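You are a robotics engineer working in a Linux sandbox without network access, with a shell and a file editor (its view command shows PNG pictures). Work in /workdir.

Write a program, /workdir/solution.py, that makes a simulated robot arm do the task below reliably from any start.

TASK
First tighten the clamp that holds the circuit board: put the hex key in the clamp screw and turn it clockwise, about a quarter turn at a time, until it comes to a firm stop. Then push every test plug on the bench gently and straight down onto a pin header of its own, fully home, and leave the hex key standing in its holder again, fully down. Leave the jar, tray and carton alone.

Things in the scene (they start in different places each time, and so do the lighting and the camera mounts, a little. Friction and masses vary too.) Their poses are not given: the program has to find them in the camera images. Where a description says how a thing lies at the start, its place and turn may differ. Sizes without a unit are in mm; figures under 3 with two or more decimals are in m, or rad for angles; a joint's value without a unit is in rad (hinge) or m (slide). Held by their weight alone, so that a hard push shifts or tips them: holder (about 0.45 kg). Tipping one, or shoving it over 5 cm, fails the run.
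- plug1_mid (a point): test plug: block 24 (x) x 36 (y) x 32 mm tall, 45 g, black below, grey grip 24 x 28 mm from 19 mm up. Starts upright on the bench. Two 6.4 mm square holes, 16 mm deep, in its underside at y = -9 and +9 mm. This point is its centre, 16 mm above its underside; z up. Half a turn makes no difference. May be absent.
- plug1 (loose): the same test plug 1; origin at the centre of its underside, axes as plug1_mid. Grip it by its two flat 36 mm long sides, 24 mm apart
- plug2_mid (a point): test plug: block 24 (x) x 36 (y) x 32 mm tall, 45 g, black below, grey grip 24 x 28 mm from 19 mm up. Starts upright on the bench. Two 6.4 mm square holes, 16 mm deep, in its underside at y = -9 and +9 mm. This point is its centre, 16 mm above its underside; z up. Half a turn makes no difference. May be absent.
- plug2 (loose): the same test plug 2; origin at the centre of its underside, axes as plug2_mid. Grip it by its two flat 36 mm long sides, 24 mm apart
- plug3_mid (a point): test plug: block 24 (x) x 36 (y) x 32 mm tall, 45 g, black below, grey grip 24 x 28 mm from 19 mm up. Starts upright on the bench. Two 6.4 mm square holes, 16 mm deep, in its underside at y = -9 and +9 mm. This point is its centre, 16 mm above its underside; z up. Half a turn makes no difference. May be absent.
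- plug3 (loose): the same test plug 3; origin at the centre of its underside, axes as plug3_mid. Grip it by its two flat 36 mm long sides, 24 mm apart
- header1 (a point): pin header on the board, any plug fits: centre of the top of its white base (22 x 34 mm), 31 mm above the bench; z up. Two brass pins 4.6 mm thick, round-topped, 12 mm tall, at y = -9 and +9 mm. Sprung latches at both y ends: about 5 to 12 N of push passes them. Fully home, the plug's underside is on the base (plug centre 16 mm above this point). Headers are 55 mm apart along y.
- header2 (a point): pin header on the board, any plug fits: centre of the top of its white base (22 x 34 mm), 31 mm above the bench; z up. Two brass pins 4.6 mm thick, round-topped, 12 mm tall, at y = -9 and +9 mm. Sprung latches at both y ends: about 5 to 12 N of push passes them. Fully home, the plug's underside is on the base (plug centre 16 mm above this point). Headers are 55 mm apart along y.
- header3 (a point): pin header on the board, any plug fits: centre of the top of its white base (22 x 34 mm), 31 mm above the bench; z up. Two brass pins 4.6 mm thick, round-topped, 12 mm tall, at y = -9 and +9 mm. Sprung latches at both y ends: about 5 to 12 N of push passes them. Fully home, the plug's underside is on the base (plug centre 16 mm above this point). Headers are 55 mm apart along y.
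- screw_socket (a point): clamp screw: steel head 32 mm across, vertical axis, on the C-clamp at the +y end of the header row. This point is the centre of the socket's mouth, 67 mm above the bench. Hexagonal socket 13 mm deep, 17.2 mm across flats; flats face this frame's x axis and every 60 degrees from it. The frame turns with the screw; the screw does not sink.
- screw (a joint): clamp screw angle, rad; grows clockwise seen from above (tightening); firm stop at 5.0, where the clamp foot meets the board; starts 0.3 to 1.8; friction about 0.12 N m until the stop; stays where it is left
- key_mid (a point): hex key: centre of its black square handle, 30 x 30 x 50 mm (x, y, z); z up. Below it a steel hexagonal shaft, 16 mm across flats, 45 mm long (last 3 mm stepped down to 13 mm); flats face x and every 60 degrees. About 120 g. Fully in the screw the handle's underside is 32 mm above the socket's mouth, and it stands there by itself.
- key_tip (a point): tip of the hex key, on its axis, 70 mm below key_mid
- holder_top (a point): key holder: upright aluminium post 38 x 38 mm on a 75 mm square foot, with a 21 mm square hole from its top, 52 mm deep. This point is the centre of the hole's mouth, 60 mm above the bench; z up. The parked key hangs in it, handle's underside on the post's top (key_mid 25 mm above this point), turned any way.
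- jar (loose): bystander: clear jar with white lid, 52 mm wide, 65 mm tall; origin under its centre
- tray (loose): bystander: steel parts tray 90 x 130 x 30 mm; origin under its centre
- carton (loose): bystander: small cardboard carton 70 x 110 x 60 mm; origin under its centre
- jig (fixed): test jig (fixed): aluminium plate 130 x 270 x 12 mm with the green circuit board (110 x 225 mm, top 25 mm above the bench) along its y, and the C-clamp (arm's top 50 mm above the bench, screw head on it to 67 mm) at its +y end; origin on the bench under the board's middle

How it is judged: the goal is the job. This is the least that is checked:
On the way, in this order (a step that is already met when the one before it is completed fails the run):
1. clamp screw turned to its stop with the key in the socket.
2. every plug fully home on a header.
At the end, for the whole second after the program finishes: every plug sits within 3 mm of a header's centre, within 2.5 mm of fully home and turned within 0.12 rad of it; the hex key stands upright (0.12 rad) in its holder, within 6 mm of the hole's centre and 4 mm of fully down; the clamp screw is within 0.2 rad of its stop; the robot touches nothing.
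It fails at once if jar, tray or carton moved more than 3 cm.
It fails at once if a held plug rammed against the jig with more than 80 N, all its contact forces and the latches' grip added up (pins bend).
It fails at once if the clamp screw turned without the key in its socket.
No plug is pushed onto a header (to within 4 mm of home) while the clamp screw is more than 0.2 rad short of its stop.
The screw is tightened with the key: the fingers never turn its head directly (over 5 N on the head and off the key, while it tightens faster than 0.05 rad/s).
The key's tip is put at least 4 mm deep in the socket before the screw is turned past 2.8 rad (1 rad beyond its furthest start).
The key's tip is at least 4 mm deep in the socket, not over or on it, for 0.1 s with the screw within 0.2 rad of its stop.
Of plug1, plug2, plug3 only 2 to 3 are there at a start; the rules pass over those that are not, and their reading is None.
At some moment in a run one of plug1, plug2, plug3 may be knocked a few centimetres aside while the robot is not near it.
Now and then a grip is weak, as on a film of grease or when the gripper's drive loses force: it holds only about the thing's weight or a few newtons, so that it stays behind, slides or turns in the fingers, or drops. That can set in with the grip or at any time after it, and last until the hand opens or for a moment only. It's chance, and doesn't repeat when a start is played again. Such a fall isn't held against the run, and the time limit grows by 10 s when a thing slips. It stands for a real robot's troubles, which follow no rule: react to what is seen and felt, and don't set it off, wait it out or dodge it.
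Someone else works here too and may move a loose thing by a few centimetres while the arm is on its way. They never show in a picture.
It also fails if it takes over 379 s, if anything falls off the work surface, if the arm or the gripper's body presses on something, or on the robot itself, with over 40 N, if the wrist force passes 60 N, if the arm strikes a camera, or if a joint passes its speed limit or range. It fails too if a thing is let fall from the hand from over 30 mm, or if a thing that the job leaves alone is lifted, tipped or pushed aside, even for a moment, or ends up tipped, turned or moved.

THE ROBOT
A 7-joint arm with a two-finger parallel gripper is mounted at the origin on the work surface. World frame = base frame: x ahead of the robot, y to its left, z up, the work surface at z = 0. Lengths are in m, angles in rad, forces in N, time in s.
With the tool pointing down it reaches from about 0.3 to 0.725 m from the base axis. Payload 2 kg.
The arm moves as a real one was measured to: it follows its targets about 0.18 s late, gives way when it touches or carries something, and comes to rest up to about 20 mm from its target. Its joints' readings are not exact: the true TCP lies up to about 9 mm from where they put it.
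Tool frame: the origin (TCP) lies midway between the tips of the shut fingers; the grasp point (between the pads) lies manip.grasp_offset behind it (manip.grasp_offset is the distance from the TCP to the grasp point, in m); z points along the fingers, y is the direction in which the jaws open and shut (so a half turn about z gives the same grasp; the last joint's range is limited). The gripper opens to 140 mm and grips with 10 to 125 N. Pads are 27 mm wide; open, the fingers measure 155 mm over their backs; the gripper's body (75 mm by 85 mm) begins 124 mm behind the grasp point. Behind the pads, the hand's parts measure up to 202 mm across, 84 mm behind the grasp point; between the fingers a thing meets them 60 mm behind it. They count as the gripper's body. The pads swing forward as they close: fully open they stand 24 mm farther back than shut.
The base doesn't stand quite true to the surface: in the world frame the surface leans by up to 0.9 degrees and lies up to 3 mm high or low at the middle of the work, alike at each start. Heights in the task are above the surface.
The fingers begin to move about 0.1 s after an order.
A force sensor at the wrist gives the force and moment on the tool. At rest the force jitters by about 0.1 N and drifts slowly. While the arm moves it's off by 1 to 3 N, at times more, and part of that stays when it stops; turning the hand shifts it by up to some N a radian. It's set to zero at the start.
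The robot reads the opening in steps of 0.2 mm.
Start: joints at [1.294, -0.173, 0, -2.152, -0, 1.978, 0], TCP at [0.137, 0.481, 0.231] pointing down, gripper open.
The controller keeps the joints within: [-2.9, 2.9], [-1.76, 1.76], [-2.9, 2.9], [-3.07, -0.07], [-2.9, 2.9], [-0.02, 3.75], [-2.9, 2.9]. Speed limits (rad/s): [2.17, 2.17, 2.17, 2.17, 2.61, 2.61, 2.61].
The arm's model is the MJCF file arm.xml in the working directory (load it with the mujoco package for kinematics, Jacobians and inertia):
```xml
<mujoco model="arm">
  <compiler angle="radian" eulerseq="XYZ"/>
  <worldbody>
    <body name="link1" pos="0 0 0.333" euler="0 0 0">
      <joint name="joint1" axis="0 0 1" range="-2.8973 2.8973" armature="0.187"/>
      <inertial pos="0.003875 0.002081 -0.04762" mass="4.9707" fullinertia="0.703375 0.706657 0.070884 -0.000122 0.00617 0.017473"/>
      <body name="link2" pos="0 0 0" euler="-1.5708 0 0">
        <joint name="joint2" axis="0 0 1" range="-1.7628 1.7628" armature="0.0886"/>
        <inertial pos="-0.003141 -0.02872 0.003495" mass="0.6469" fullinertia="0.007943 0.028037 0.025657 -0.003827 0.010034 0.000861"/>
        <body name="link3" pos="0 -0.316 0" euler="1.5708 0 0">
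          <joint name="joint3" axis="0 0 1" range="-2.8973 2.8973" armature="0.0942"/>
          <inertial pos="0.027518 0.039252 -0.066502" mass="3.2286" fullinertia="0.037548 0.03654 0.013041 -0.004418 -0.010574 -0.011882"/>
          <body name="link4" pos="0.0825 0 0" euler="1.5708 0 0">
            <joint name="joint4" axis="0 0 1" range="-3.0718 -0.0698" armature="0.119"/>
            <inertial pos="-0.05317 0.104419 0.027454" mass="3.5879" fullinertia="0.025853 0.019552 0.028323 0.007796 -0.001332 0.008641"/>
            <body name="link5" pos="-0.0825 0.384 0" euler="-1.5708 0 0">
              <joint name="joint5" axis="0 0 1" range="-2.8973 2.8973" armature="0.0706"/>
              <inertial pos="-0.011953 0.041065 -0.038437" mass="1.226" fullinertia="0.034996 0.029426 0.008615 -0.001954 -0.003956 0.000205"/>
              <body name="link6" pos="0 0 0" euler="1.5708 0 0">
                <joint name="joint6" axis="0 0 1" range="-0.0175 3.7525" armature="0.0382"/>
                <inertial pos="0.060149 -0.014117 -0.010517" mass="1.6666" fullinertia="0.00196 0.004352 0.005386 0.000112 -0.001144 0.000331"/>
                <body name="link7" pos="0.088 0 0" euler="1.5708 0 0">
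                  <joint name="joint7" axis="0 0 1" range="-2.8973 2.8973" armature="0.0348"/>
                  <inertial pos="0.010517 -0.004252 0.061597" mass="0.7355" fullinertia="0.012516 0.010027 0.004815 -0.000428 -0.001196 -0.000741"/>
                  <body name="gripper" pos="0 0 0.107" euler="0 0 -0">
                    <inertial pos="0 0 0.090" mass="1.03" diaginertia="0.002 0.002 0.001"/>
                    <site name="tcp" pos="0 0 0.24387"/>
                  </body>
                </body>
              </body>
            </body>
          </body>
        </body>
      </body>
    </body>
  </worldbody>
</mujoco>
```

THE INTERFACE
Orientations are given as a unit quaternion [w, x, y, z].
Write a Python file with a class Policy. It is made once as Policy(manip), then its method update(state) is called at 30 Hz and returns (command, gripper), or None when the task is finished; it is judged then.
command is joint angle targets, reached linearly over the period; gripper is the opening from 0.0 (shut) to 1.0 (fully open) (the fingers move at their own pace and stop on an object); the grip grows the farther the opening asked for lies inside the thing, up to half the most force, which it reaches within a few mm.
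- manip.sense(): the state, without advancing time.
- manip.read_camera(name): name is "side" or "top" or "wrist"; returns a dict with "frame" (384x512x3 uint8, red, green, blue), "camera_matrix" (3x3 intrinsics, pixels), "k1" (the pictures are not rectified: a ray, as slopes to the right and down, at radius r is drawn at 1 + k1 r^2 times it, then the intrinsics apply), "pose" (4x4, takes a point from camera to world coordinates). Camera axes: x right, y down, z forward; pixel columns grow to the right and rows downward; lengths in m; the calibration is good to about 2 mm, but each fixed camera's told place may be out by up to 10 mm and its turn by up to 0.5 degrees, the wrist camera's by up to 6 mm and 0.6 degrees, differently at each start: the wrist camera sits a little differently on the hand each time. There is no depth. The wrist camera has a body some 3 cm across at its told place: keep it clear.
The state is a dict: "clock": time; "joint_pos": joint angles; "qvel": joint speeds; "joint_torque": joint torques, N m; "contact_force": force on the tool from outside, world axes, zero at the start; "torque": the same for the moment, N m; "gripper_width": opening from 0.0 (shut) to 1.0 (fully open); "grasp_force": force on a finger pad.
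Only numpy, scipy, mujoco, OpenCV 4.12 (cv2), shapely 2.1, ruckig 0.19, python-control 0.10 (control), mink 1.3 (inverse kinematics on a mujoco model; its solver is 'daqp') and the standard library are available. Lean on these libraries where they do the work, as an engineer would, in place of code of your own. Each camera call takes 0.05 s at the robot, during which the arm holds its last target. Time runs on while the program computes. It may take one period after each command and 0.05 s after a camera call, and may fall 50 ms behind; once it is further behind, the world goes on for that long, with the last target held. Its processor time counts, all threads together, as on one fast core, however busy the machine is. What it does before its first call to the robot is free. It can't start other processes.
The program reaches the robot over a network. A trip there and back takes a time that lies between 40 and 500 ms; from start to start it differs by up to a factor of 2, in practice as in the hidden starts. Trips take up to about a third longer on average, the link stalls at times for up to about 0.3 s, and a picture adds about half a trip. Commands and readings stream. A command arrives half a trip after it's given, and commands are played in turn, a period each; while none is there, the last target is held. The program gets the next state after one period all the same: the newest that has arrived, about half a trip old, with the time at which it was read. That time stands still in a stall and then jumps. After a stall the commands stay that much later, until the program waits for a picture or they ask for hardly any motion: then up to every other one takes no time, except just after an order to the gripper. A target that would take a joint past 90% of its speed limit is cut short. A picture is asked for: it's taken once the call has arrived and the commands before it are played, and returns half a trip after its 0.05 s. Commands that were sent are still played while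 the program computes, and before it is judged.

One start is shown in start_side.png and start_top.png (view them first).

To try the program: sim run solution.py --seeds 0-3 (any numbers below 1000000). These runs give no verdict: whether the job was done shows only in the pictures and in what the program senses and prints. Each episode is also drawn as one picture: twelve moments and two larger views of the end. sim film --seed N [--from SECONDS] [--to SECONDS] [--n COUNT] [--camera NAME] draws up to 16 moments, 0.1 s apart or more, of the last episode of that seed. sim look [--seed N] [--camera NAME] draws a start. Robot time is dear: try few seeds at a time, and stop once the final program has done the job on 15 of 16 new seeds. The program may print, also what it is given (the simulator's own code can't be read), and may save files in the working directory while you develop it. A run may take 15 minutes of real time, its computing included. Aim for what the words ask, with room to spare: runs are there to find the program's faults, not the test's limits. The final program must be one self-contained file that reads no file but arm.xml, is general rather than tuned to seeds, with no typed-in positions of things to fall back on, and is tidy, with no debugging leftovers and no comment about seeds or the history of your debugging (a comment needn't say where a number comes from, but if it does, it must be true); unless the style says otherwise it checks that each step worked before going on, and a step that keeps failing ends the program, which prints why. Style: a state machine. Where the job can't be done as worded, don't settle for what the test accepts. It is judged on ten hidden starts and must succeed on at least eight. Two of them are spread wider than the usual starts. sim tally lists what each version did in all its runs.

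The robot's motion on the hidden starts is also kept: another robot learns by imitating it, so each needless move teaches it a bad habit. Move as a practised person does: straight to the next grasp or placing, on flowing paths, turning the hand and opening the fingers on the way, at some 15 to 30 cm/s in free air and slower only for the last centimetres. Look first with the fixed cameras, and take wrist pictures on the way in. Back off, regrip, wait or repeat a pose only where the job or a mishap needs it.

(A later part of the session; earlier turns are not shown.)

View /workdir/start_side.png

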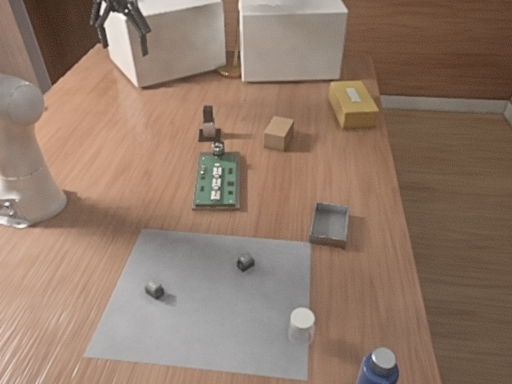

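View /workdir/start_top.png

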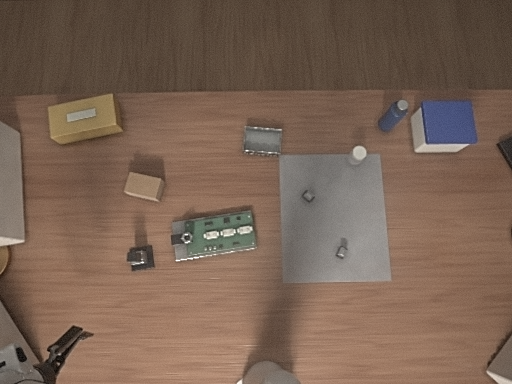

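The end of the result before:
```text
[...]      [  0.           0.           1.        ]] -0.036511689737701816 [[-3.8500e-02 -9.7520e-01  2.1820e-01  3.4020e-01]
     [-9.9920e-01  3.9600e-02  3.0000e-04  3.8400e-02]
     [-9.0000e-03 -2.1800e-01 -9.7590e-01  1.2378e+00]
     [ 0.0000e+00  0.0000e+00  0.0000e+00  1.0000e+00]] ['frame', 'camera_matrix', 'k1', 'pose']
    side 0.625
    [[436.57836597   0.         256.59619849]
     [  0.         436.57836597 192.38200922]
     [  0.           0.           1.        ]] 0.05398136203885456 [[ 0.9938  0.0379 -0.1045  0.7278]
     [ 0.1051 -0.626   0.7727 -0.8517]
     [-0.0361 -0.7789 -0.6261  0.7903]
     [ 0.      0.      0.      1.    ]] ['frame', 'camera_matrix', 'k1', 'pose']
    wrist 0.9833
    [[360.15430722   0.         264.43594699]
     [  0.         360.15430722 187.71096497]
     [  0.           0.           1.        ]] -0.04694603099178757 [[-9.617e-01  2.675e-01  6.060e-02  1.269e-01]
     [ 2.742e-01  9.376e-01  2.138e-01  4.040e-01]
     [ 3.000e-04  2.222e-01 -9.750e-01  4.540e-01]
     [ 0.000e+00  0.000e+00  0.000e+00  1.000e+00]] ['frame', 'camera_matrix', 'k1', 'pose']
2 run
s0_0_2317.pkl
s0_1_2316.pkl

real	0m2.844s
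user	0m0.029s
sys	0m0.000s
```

```bash
cd /workdir; cat > dev/u.py <<'E'
import numpy as np, cv2, pickle, glob
def proj(c,P):
    T=c['pose']; p=(np.asarray(P)-T[:3,3])@T[:3,:3]; s=p[...,:2]/p[...,2:]
    s=s*(1+c['k1']*(s*s).sum(-1,keepdims=True)); K=c['camera_matrix']
    return s*[K[0,0],K[1,1]]+K[:2,2]
def ortho(c,z,x0=.2,x1=.9,y0=-.55,y1=.55,r=.001):
    X,Y=np.meshgrid(np.arange(x1,x0,-r),np.arange(y1,y0,-r),indexing='ij')
    uv=proj(c,np.stack([X,Y,X*0+z],-1)).astype(np.float32)
    return cv2.remap(c['frame'],uv[...,0],uv[...,1],cv2.INTER_CUBIC)
E
python -c "
from dev.u import *
ims=[]
for f in sorted(glob.glob('data/s0*')):
    d=pickle.load(open(f,'rb')); print(f,d['top']['pose'][:3,3])
    ims.append(np.hstack([ortho(d['top'],.025),ortho(d['side'],.025)]))
cv2.imwrite('v.png',np.vstack(ims)[...,::-1])
"
```

View /workdir/v.png

```text
data/s0_0_2317.pkl [0.34021675 0.03840525 1.23783112]
data/s0_1_2316.pkl [0.36332825 0.02660543 1.2190313 ]
```

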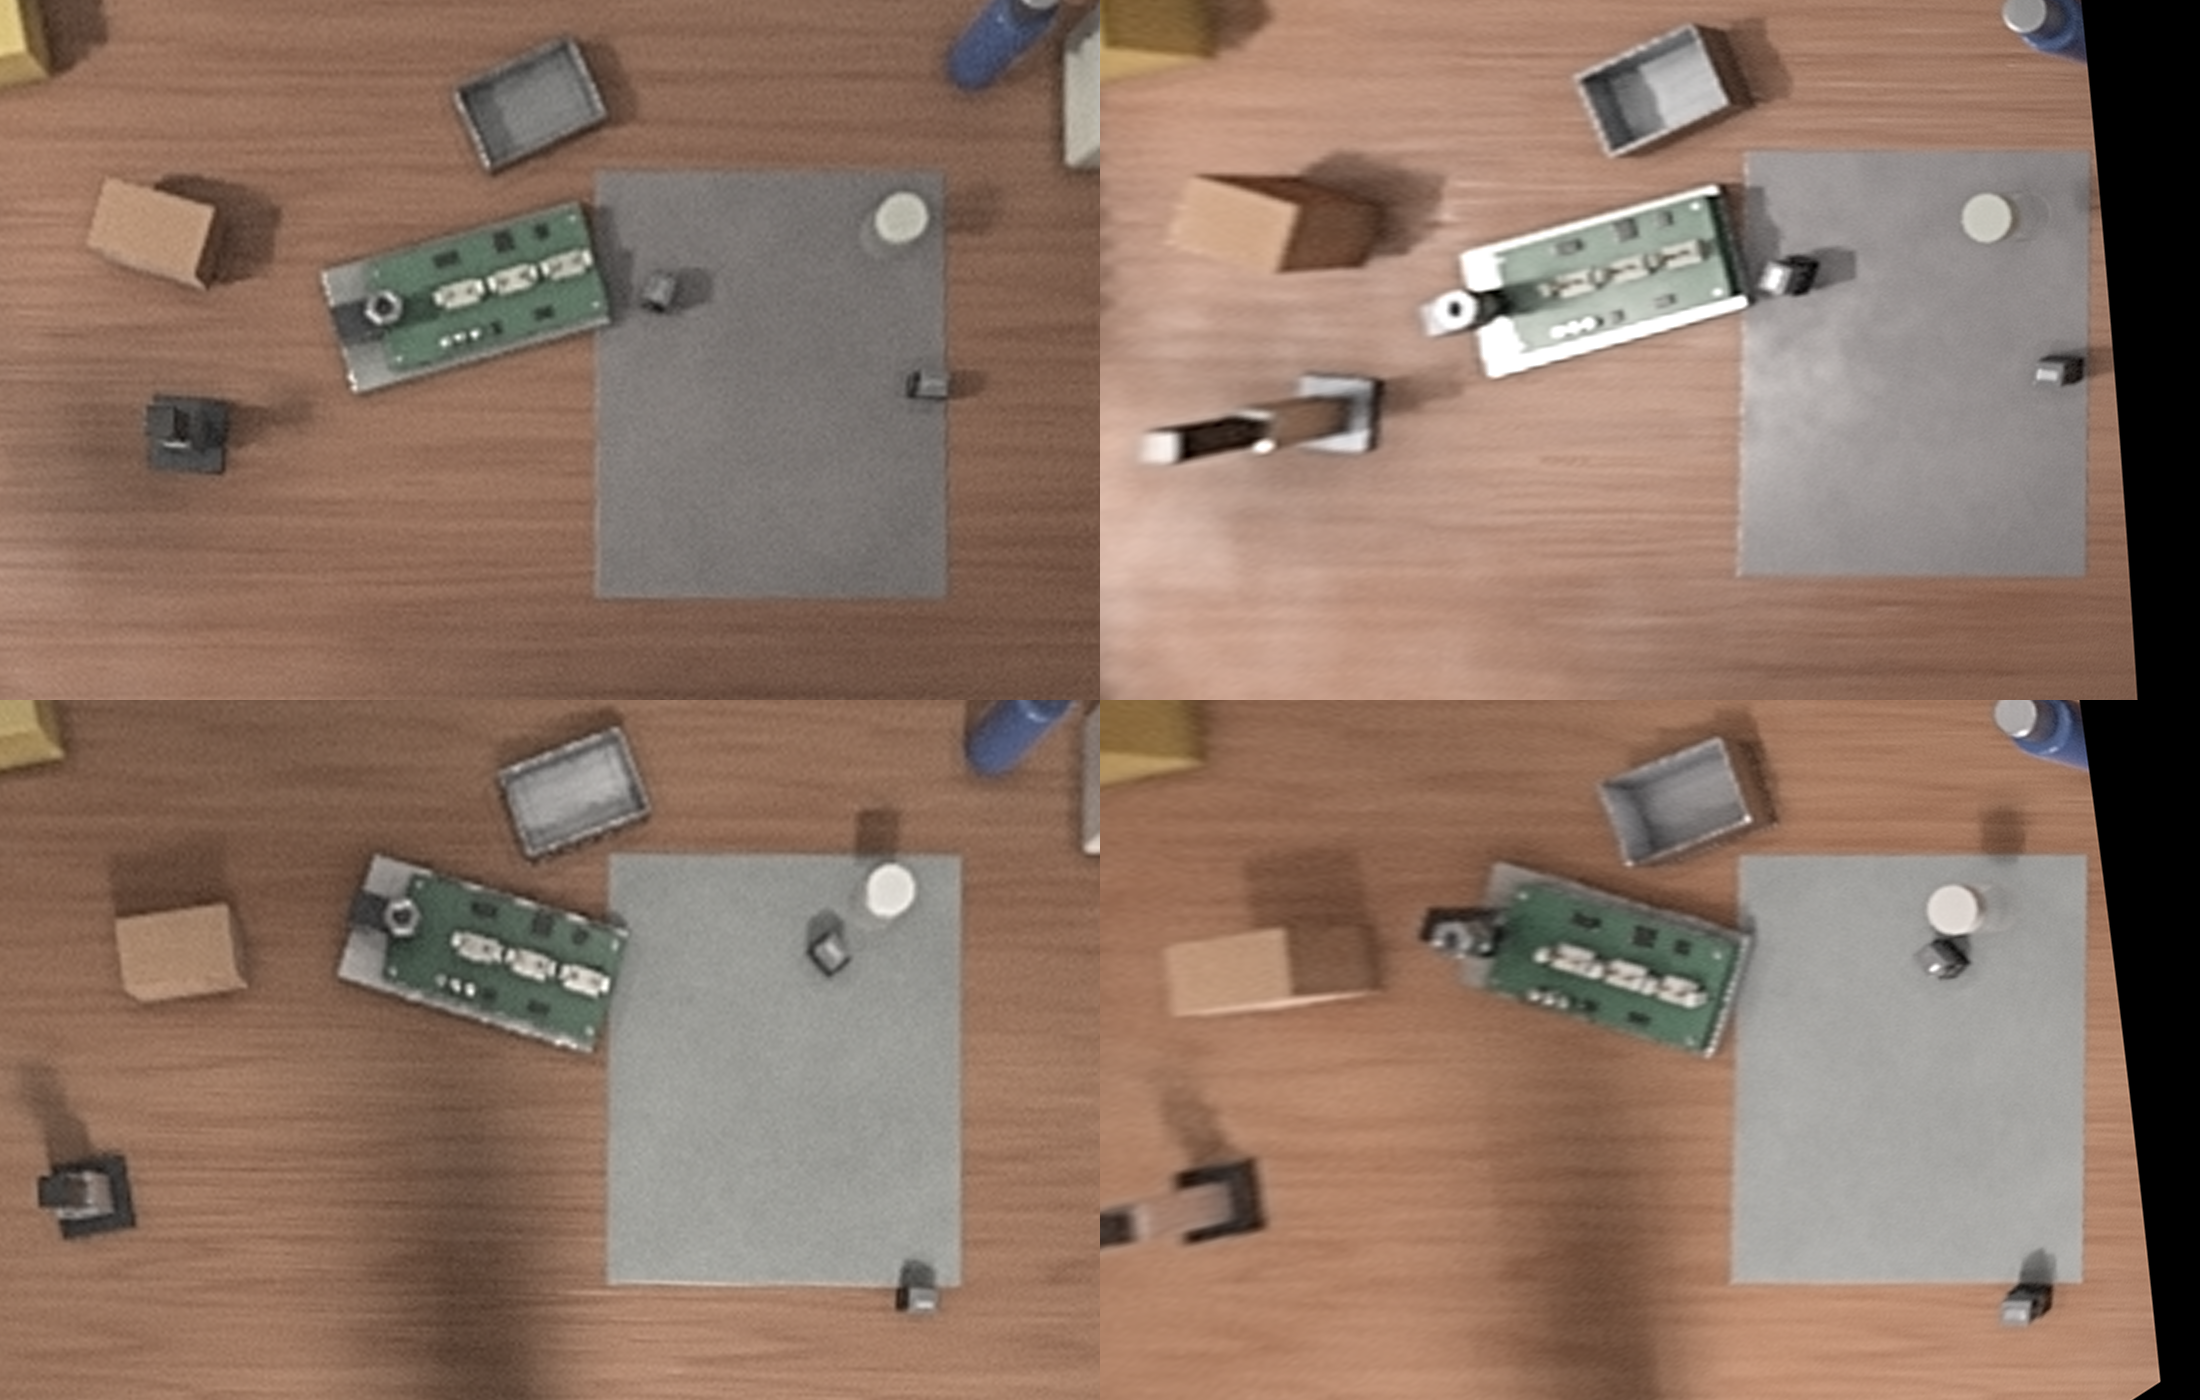

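```bash
cd /workdir; cat > dev/base.py <<'E'
import numpy as np, pickle, os, time, mujoco
from scipy.spatial.transform import Rotation as Rot
M=mujoco.MjModel.from_xml_path('arm.xml'); D=mujoco.MjData(M)
Q0=np.array([1.294,-0.173,0,-2.152,0,1.978,0])
def fk(q):
    D.qpos[:]=q; mujoco.mj_kinematics(M,D); mujoco.mj_comPos(M,D)
    T=np.eye(4); T[:3,:3]=D.site_xmat[0].reshape(3,3); T[:3,3]=D.site_xpos[0]; return T
def jac(q):
    fk(q); J=np.zeros((6,7)); mujoco.mj_jacSite(M,D,J[:3],J[3:],0); return J
def down(y):
    c,s=np.cos(y),np.sin(y); return np.array([[c,s,0],[s,-c,0],[0,0,-1.]])
def ik(p,y,q):
    q=q.copy()
    for i in range(8):
        T=fk(q); e=np.r_[p-T[:3,3],Rot.from_matrix(down(y)@T[:3,:3].T).as_rotvec()]
        J=jac(q); J[:,2]=0; q+=np.linalg.pinv(J)@e
    return q
class Base:
    def __init__(s,m):
        s.m=m; s.log=[]; s.pics=[]; s.q=Q0.copy(); T=fk(Q0); s.p=T[:3,3].copy(); s.y=1.294; s.g=1.; s.gen=s.run(); s.tag=''
    def go(s,p,y,T):
        p0,y0=s.p.copy(),s.y; n=int(T*30)
        for i in range(1,n+1):
            t=i/n; a=t**3*(10-15*t+6*t*t); s.p=p0+a*(np.array(p)-p0); s.y=y0+a*(y-y0); s.q=ik(s.p,s.y,s.q); yield
    def wait(s,T):
        for i in range(int(T*30)): yield
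    def pic(s,c='wrist'):
        d=s.m.read_camera(c); d['st']=s.m.sense(); d['name']=c; d['tag']=s.tag; s.pics.append(d); return d
    def update(s,st):
        s.st=st
        try: next(s.gen)
        except StopIteration:
            pickle.dump((s.log,s.pics),open(f'data/{s.name}.pkl','wb')); return None
        s.log.append(dict(st,cmd=s.q.copy(),g=s.g,tag=s.tag)); return s.q,s.g
E
cat > dev/p1_.py <<'E'
class Policy(Base):
    def run(s):
        d=s.pic('top'); s.pic('side'); s.pic()
        if d['pose'][0,3]>.35: s.name='p1_0'; H,J,P=(.41,.455),(.64,.04),(.31,-.365)
        else: s.name='p1_1'; H,J,P=(.465,.36),(.615,.06),(.515,-.38)
        s.g=.45
        yield from s.go([*H,.2],.8,2); s.pic(); yield from s.wait(1); s.pic()
        yield from s.go([*H,.135],.8,1); yield from s.wait(1); s.pic()
        yield from s.go([*H,.135],-.6,1.5); yield from s.wait(1); s.pic()
        s.g=.2
        yield from s.go([J[0],J[1]+.1,.16],0,2); yield from s.wait(1); s.pic()
        s.g=0
        yield from s.go([J[0],J[1]+.1,.11],0,1); yield from s.wait(1); s.pic()
        s.g=.17
        yield from s.go([J[0],J[1]-.03,.09],0,1); yield from s.wait(1); s.pic()
        yield from s.go([J[0],J[1]-.03,.09],1.2,1.5); yield from s.wait(1); s.pic()
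        s.g=.4
        yield from s.go([*P,.12],-.6,2.5); yield from s.wait(1); s.pic()
        yield from s.go([*P,.06],-.6,1); yield from s.wait(1); s.pic()
        yield from s.go([.55,-.1,.12],0,2); yield from s.wait(1)
        s.tag='ramp'
        for ax in range(3):
            for d in (.012,-.024,.012):
                p0=s.p.copy(); n=int(abs(d)/.012*30)
                for i in range(1,n+1):
                    s.p=p0+np.eye(3)[ax]*d*i/n; s.q=ik(s.p,s.y,s.q); yield
                yield from s.wait(.7)
E
cat dev/base.py dev/p1_.py > dev/p1.py; sim run dev/p1.py --seeds 0-1; python -c "
from dev.u import *
for n in '01':
    log,pics=pickle.load(open(f'data/p1_{n}.pkl','rb'))
    w=[p['frame'] for p in pics[2:]]; w+=[w[0]*0]*(12-len(w))
    cv2.imwrite(f'v{n}.png',np.vstack([np.hstack(w[3*r:3*r+3]) for r in range(4)])[...,::-1])
"; python -c "import matplotlib; print('mpl')"
```

View /workdir/v0.png

View /workdir/v1.png

```text
seed 0: ran (51.03 s)
  peaks (forces smoothed over 0.04 s; joint_speed as a share of its limit): {'wrist_N': 1.59, 'joint_speed': 0.64}; upsets: ['plug1 knocked at 44.5 s']
seed 1: ran (50.32 s)
  peaks (forces smoothed over 0.04 s; joint_speed as a share of its limit): {'wrist_N': 1.46, 'joint_speed': 0.63}; upsets: ['plug2 knocked at 37.2 s']
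seed 0 drawn, picture: /workdir/pics/film_4_0.png
seed 1 drawn, picture: /workdir/pics/film_4_1.png
2 run
mpl
```

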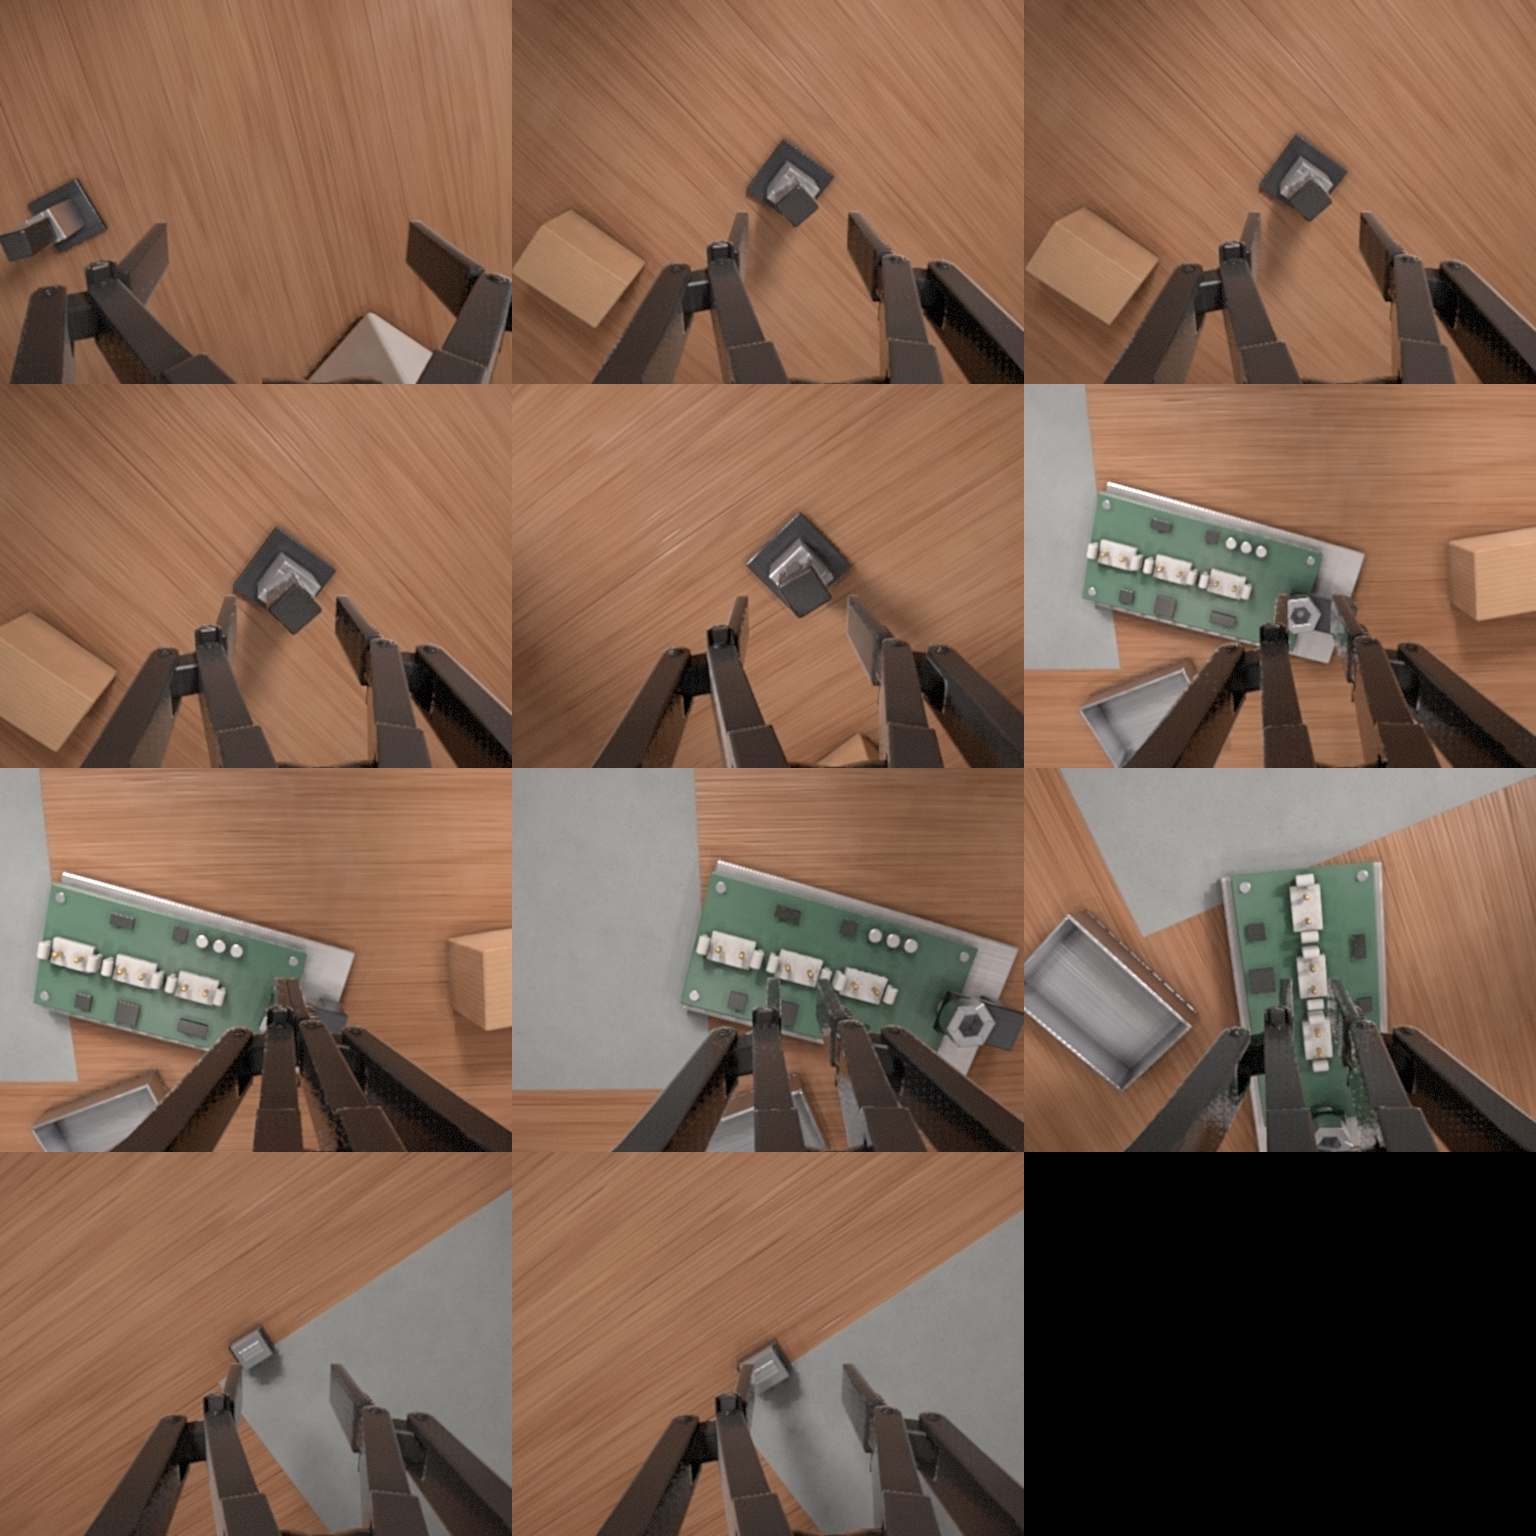

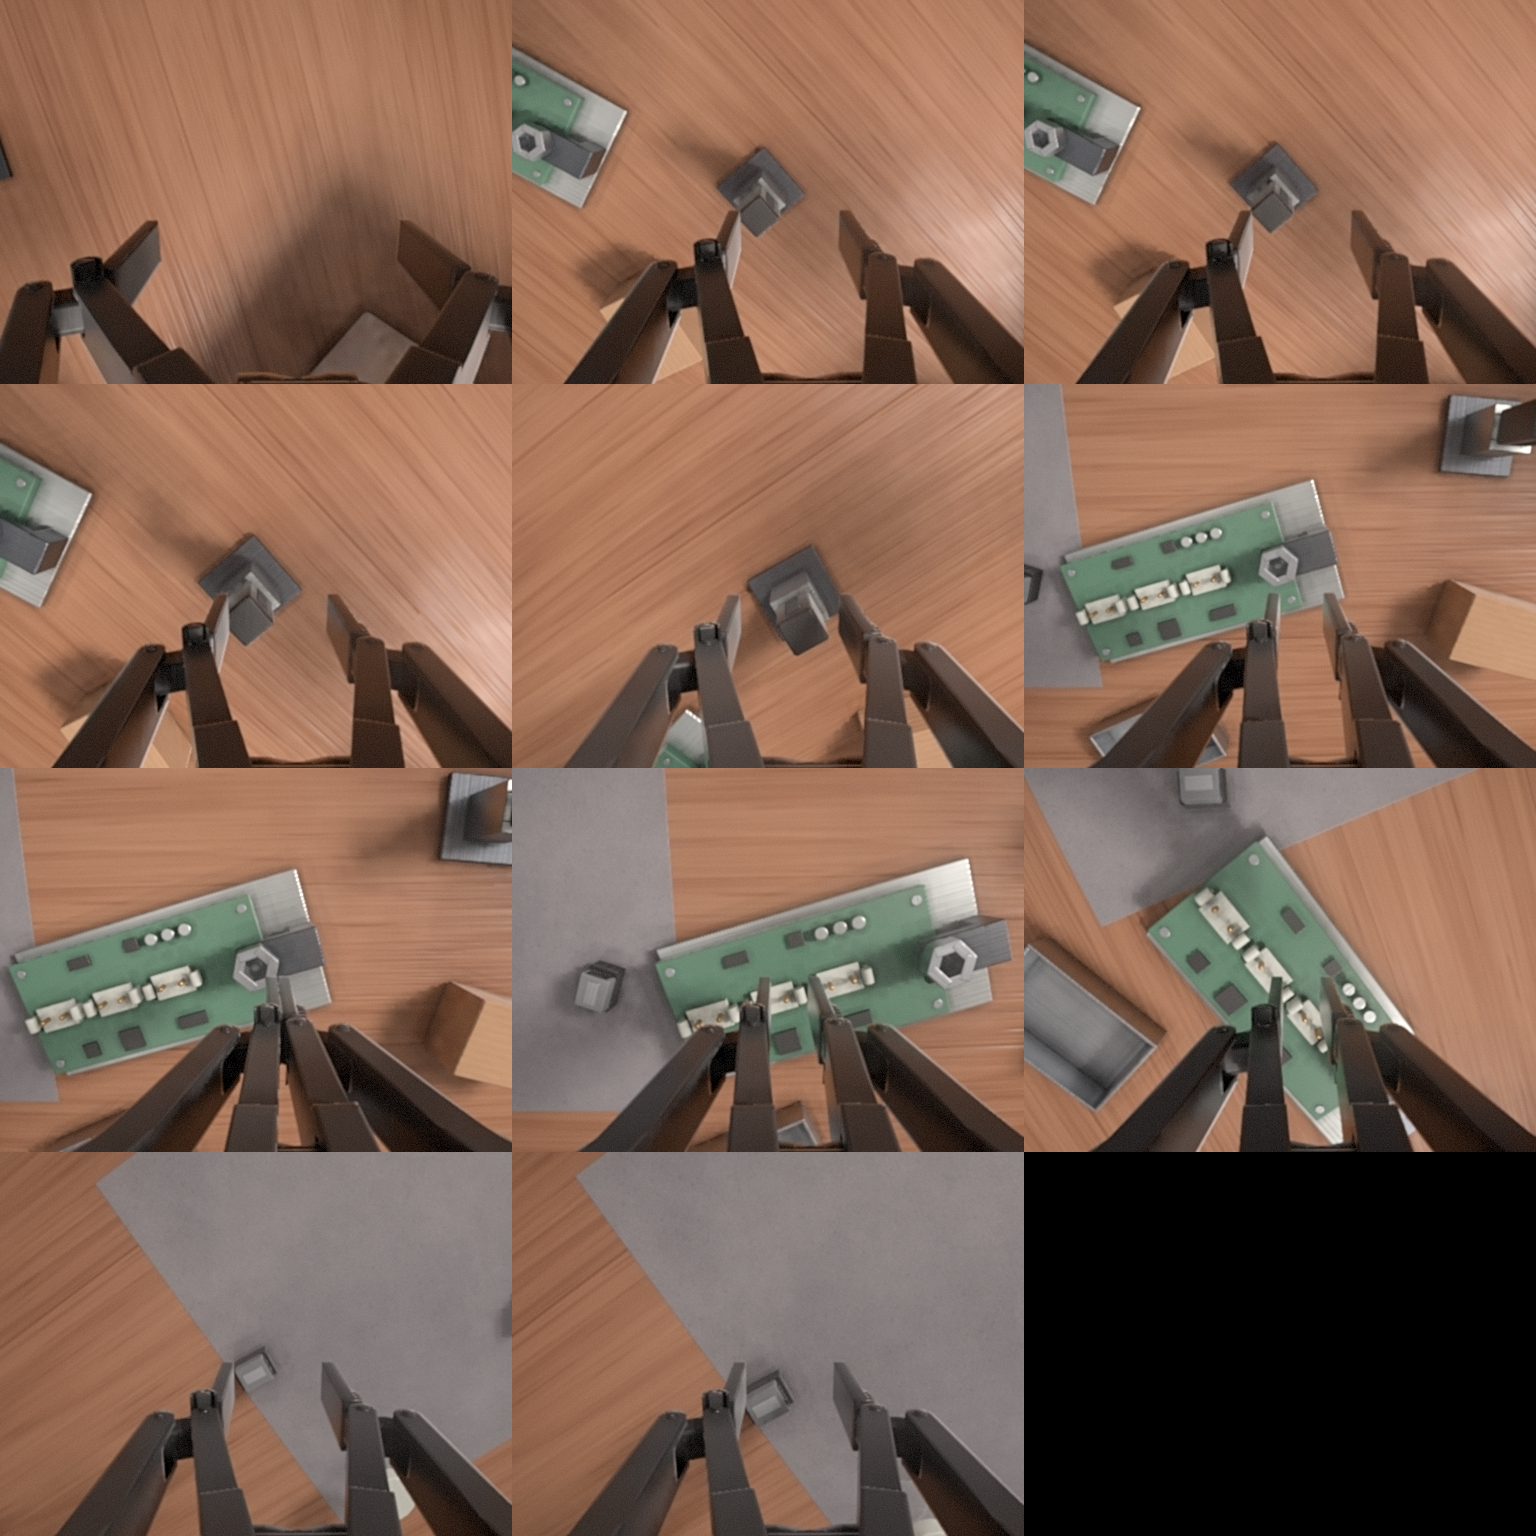

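```bash
cd /workdir; cat > dev/a1.py <<'E'
import sys; sys.path.insert(0,'.')
from dev.base import *; from dev.u import *
import matplotlib; matplotlib.use('Agg'); import matplotlib.pyplot as plt
np.set_printoptions(precision=4,suppress=True,linewidth=160)
fig,ax=plt.subplots(5,2,figsize=(20,16))
for k,n in enumerate('01'):
    log,pics=pickle.load(open(f'data/p1_{n}.pkl','rb'))
    for p in pics[2:]:
        X=np.linalg.inv(fk(p['st']['joint_pos']))@p['pose']; print(round(p['st']['clock'],2),X[:3,3],Rot.from_matrix(X[:3,:3]).as_rotvec(),p['st']['gripper_width'])
    t=np.array([l['clock'] for l in log]); q=np.array([l['joint_pos'] for l in log]); c=np.array([l['cmd'] for l in log])
    P=np.array([fk(x)[:3,3] for x in q]); C=np.array([fk(x)[:3,3] for x in c])
    ax[0,k].plot(t,q-c); ax[0,k].set_ylim(-.03,.03); ax[0,k].legend(range(1,8))
    ax[1,k].plot(t,(P-C)*1e3); ax[1,k].set_ylim(-20,20)
    ax[2,k].plot(t,[l['contact_force'] for l in log])
    ax[3,k].plot(t,[l['torque'] for l in log])
    r=np.array([l['tag']=='ramp' for l in log]); ax[4,k].plot(t[r],(P[r]-C[r][0])*1e3); ax[4,k].set_prop_cycle(None); ax[4,k].plot(t[r],(C[r]-C[r][0])*1e3,'--')
    print(np.diff(t)[-60:].round(3))
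for a in ax.flat:a.grid()
plt.tight_layout(); plt.savefig('v.png',dpi=90)
ims=[]
for n in '01':
    log,pics=pickle.load(open(f'data/p1_{n}.pkl','rb'))
    w=[p['frame'] for p in pics[2:]]
    cs={'0':[(3,285,200),(7,450,245),(8,282,165),(9,252,198)],'1':[(3,250,205),(7,440,195),(7,325,210),(10,255,240)]}[n]
    ims.append(np.hstack([cv2.resize(w[i][y-55:y+55,x-55:x+55],None,fx=4.5,fy=4.5,interpolation=cv2.INTER_CUBIC) for i,x,y in cs]))
cv2.imwrite('v0.png',np.vstack(ims)[...,::-1])
E
python dev/a1.py
```

View /workdir/v.png

View /workdir/v0.png

```text
1.14 [-0.0761  0.0117 -0.2246] [-0.1792  0.1795 -1.5623] 1.0003142857142857
3.61 [-0.0791  0.0109 -0.225 ] [-0.1773  0.1788 -1.5688] 0.45077857142857136
5.06 [-0.0761  0.0117 -0.2245] [-0.1792  0.1795 -1.5623] 0.45077857142857136
7.49 [-0.0761  0.0117 -0.2246] [-0.1792  0.1795 -1.5623] 0.45077857142857136
10.43 [-0.0761  0.0117 -0.2245] [-0.1792  0.1795 -1.5623] 0.45077857142857136
13.86 [-0.0761  0.0117 -0.2245] [-0.1792  0.1795 -1.5623] 0.2007
16.28 [-0.0761  0.0117 -0.2246] [-0.1792  0.1795 -1.5623] 0.0
18.82 [-0.0761  0.0117 -0.2246] [-0.1792  0.1795 -1.5623] 0.17043571428571427
21.78 [-0.0761  0.0117 -0.2246] [-0.1792  0.1795 -1.5623] 0.17043571428571427
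25.7 [-0.0761  0.0117 -0.2245] [-0.1792  0.1795 -1.5623] 0.3998071428571428
28.17 [-0.0761  0.0117 -0.2245] [-0.1792  0.1795 -1.5623] 0.3998071428571428
[0.033 0.008 0.017 0.033 0.033 0.067 0.033 0.05  0.033 0.033 0.033 0.033 0.033 0.025 0.033 0.033 0.025 0.033 0.033 0.017 0.025 0.033 0.033 0.067 0.033 0.025
 0.033 0.033 0.008 0.025 0.033 0.033 0.075 0.033 0.025 0.033 0.033 0.008 0.017 0.033 0.033 0.083 0.033 0.008 0.033 0.033 0.067 0.033 0.025 0.017 0.033 0.033
 0.058 0.033 0.025 0.    0.033 0.033 0.05  0.033]
0.98 [-0.0761  0.0117 -0.2245] [-0.1792  0.1795 -1.5623] 1.0003142857142857
3.46 [-0.0786  0.0103 -0.2249] [-0.1778  0.1789 -1.5645] 0.45077857142857136
4.83 [-0.0761  0.0117 -0.2245] [-0.1792  0.1795 -1.5623] 0.45077857142857136
7.22 [-0.0761  0.0117 -0.2245] [-0.1792  0.1795 -1.5623] 0.45077857142857136
10.12 [-0.0761  0.0117 -0.2245] [-0.1792  0.1795 -1.5623] 0.45077857142857136
13.53 [-0.0761  0.0117 -0.2245] [-0.1792  0.1795 -1.5623] 0.2007
15.88 [-0.0761  0.0117 -0.2246] [-0.1792  0.1795 -1.5623] 0.0
18.28 [-0.0761  0.0117 -0.2245] [-0.1792  0.1795 -1.5623] 0.17043571428571427
21.17 [-0.0761  0.0117 -0.2246] [-0.1792  0.1795 -1.5623] 0.17043571428571427
25.1 [-0.0761  0.0117 -0.2245] [-0.1792  0.1795 -1.5623] 0.3998071428571428
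27.44 [-0.0761  0.0117 -0.2245] [-0.1792  0.1795 -1.5623] 0.3998071428571428
[0.042 0.033 0.025 0.033 0.033 0.033 0.033 0.033 0.033 0.033 0.033 0.017 0.033 0.033 0.05  0.033 0.017 0.033 0.033 0.058 0.033 0.017 0.008 0.033 0.033 0.058
 0.033 0.017 0.033 0.033 0.067 0.033 0.033 0.033 0.033 0.025 0.033 0.033 0.017 0.033 0.033 0.042 0.033 0.042 0.033 0.033 0.042 0.033 0.025 0.033 0.033 0.025
 0.033 0.033 0.042 0.033 0.033 0.025 0.033 0.042]
```

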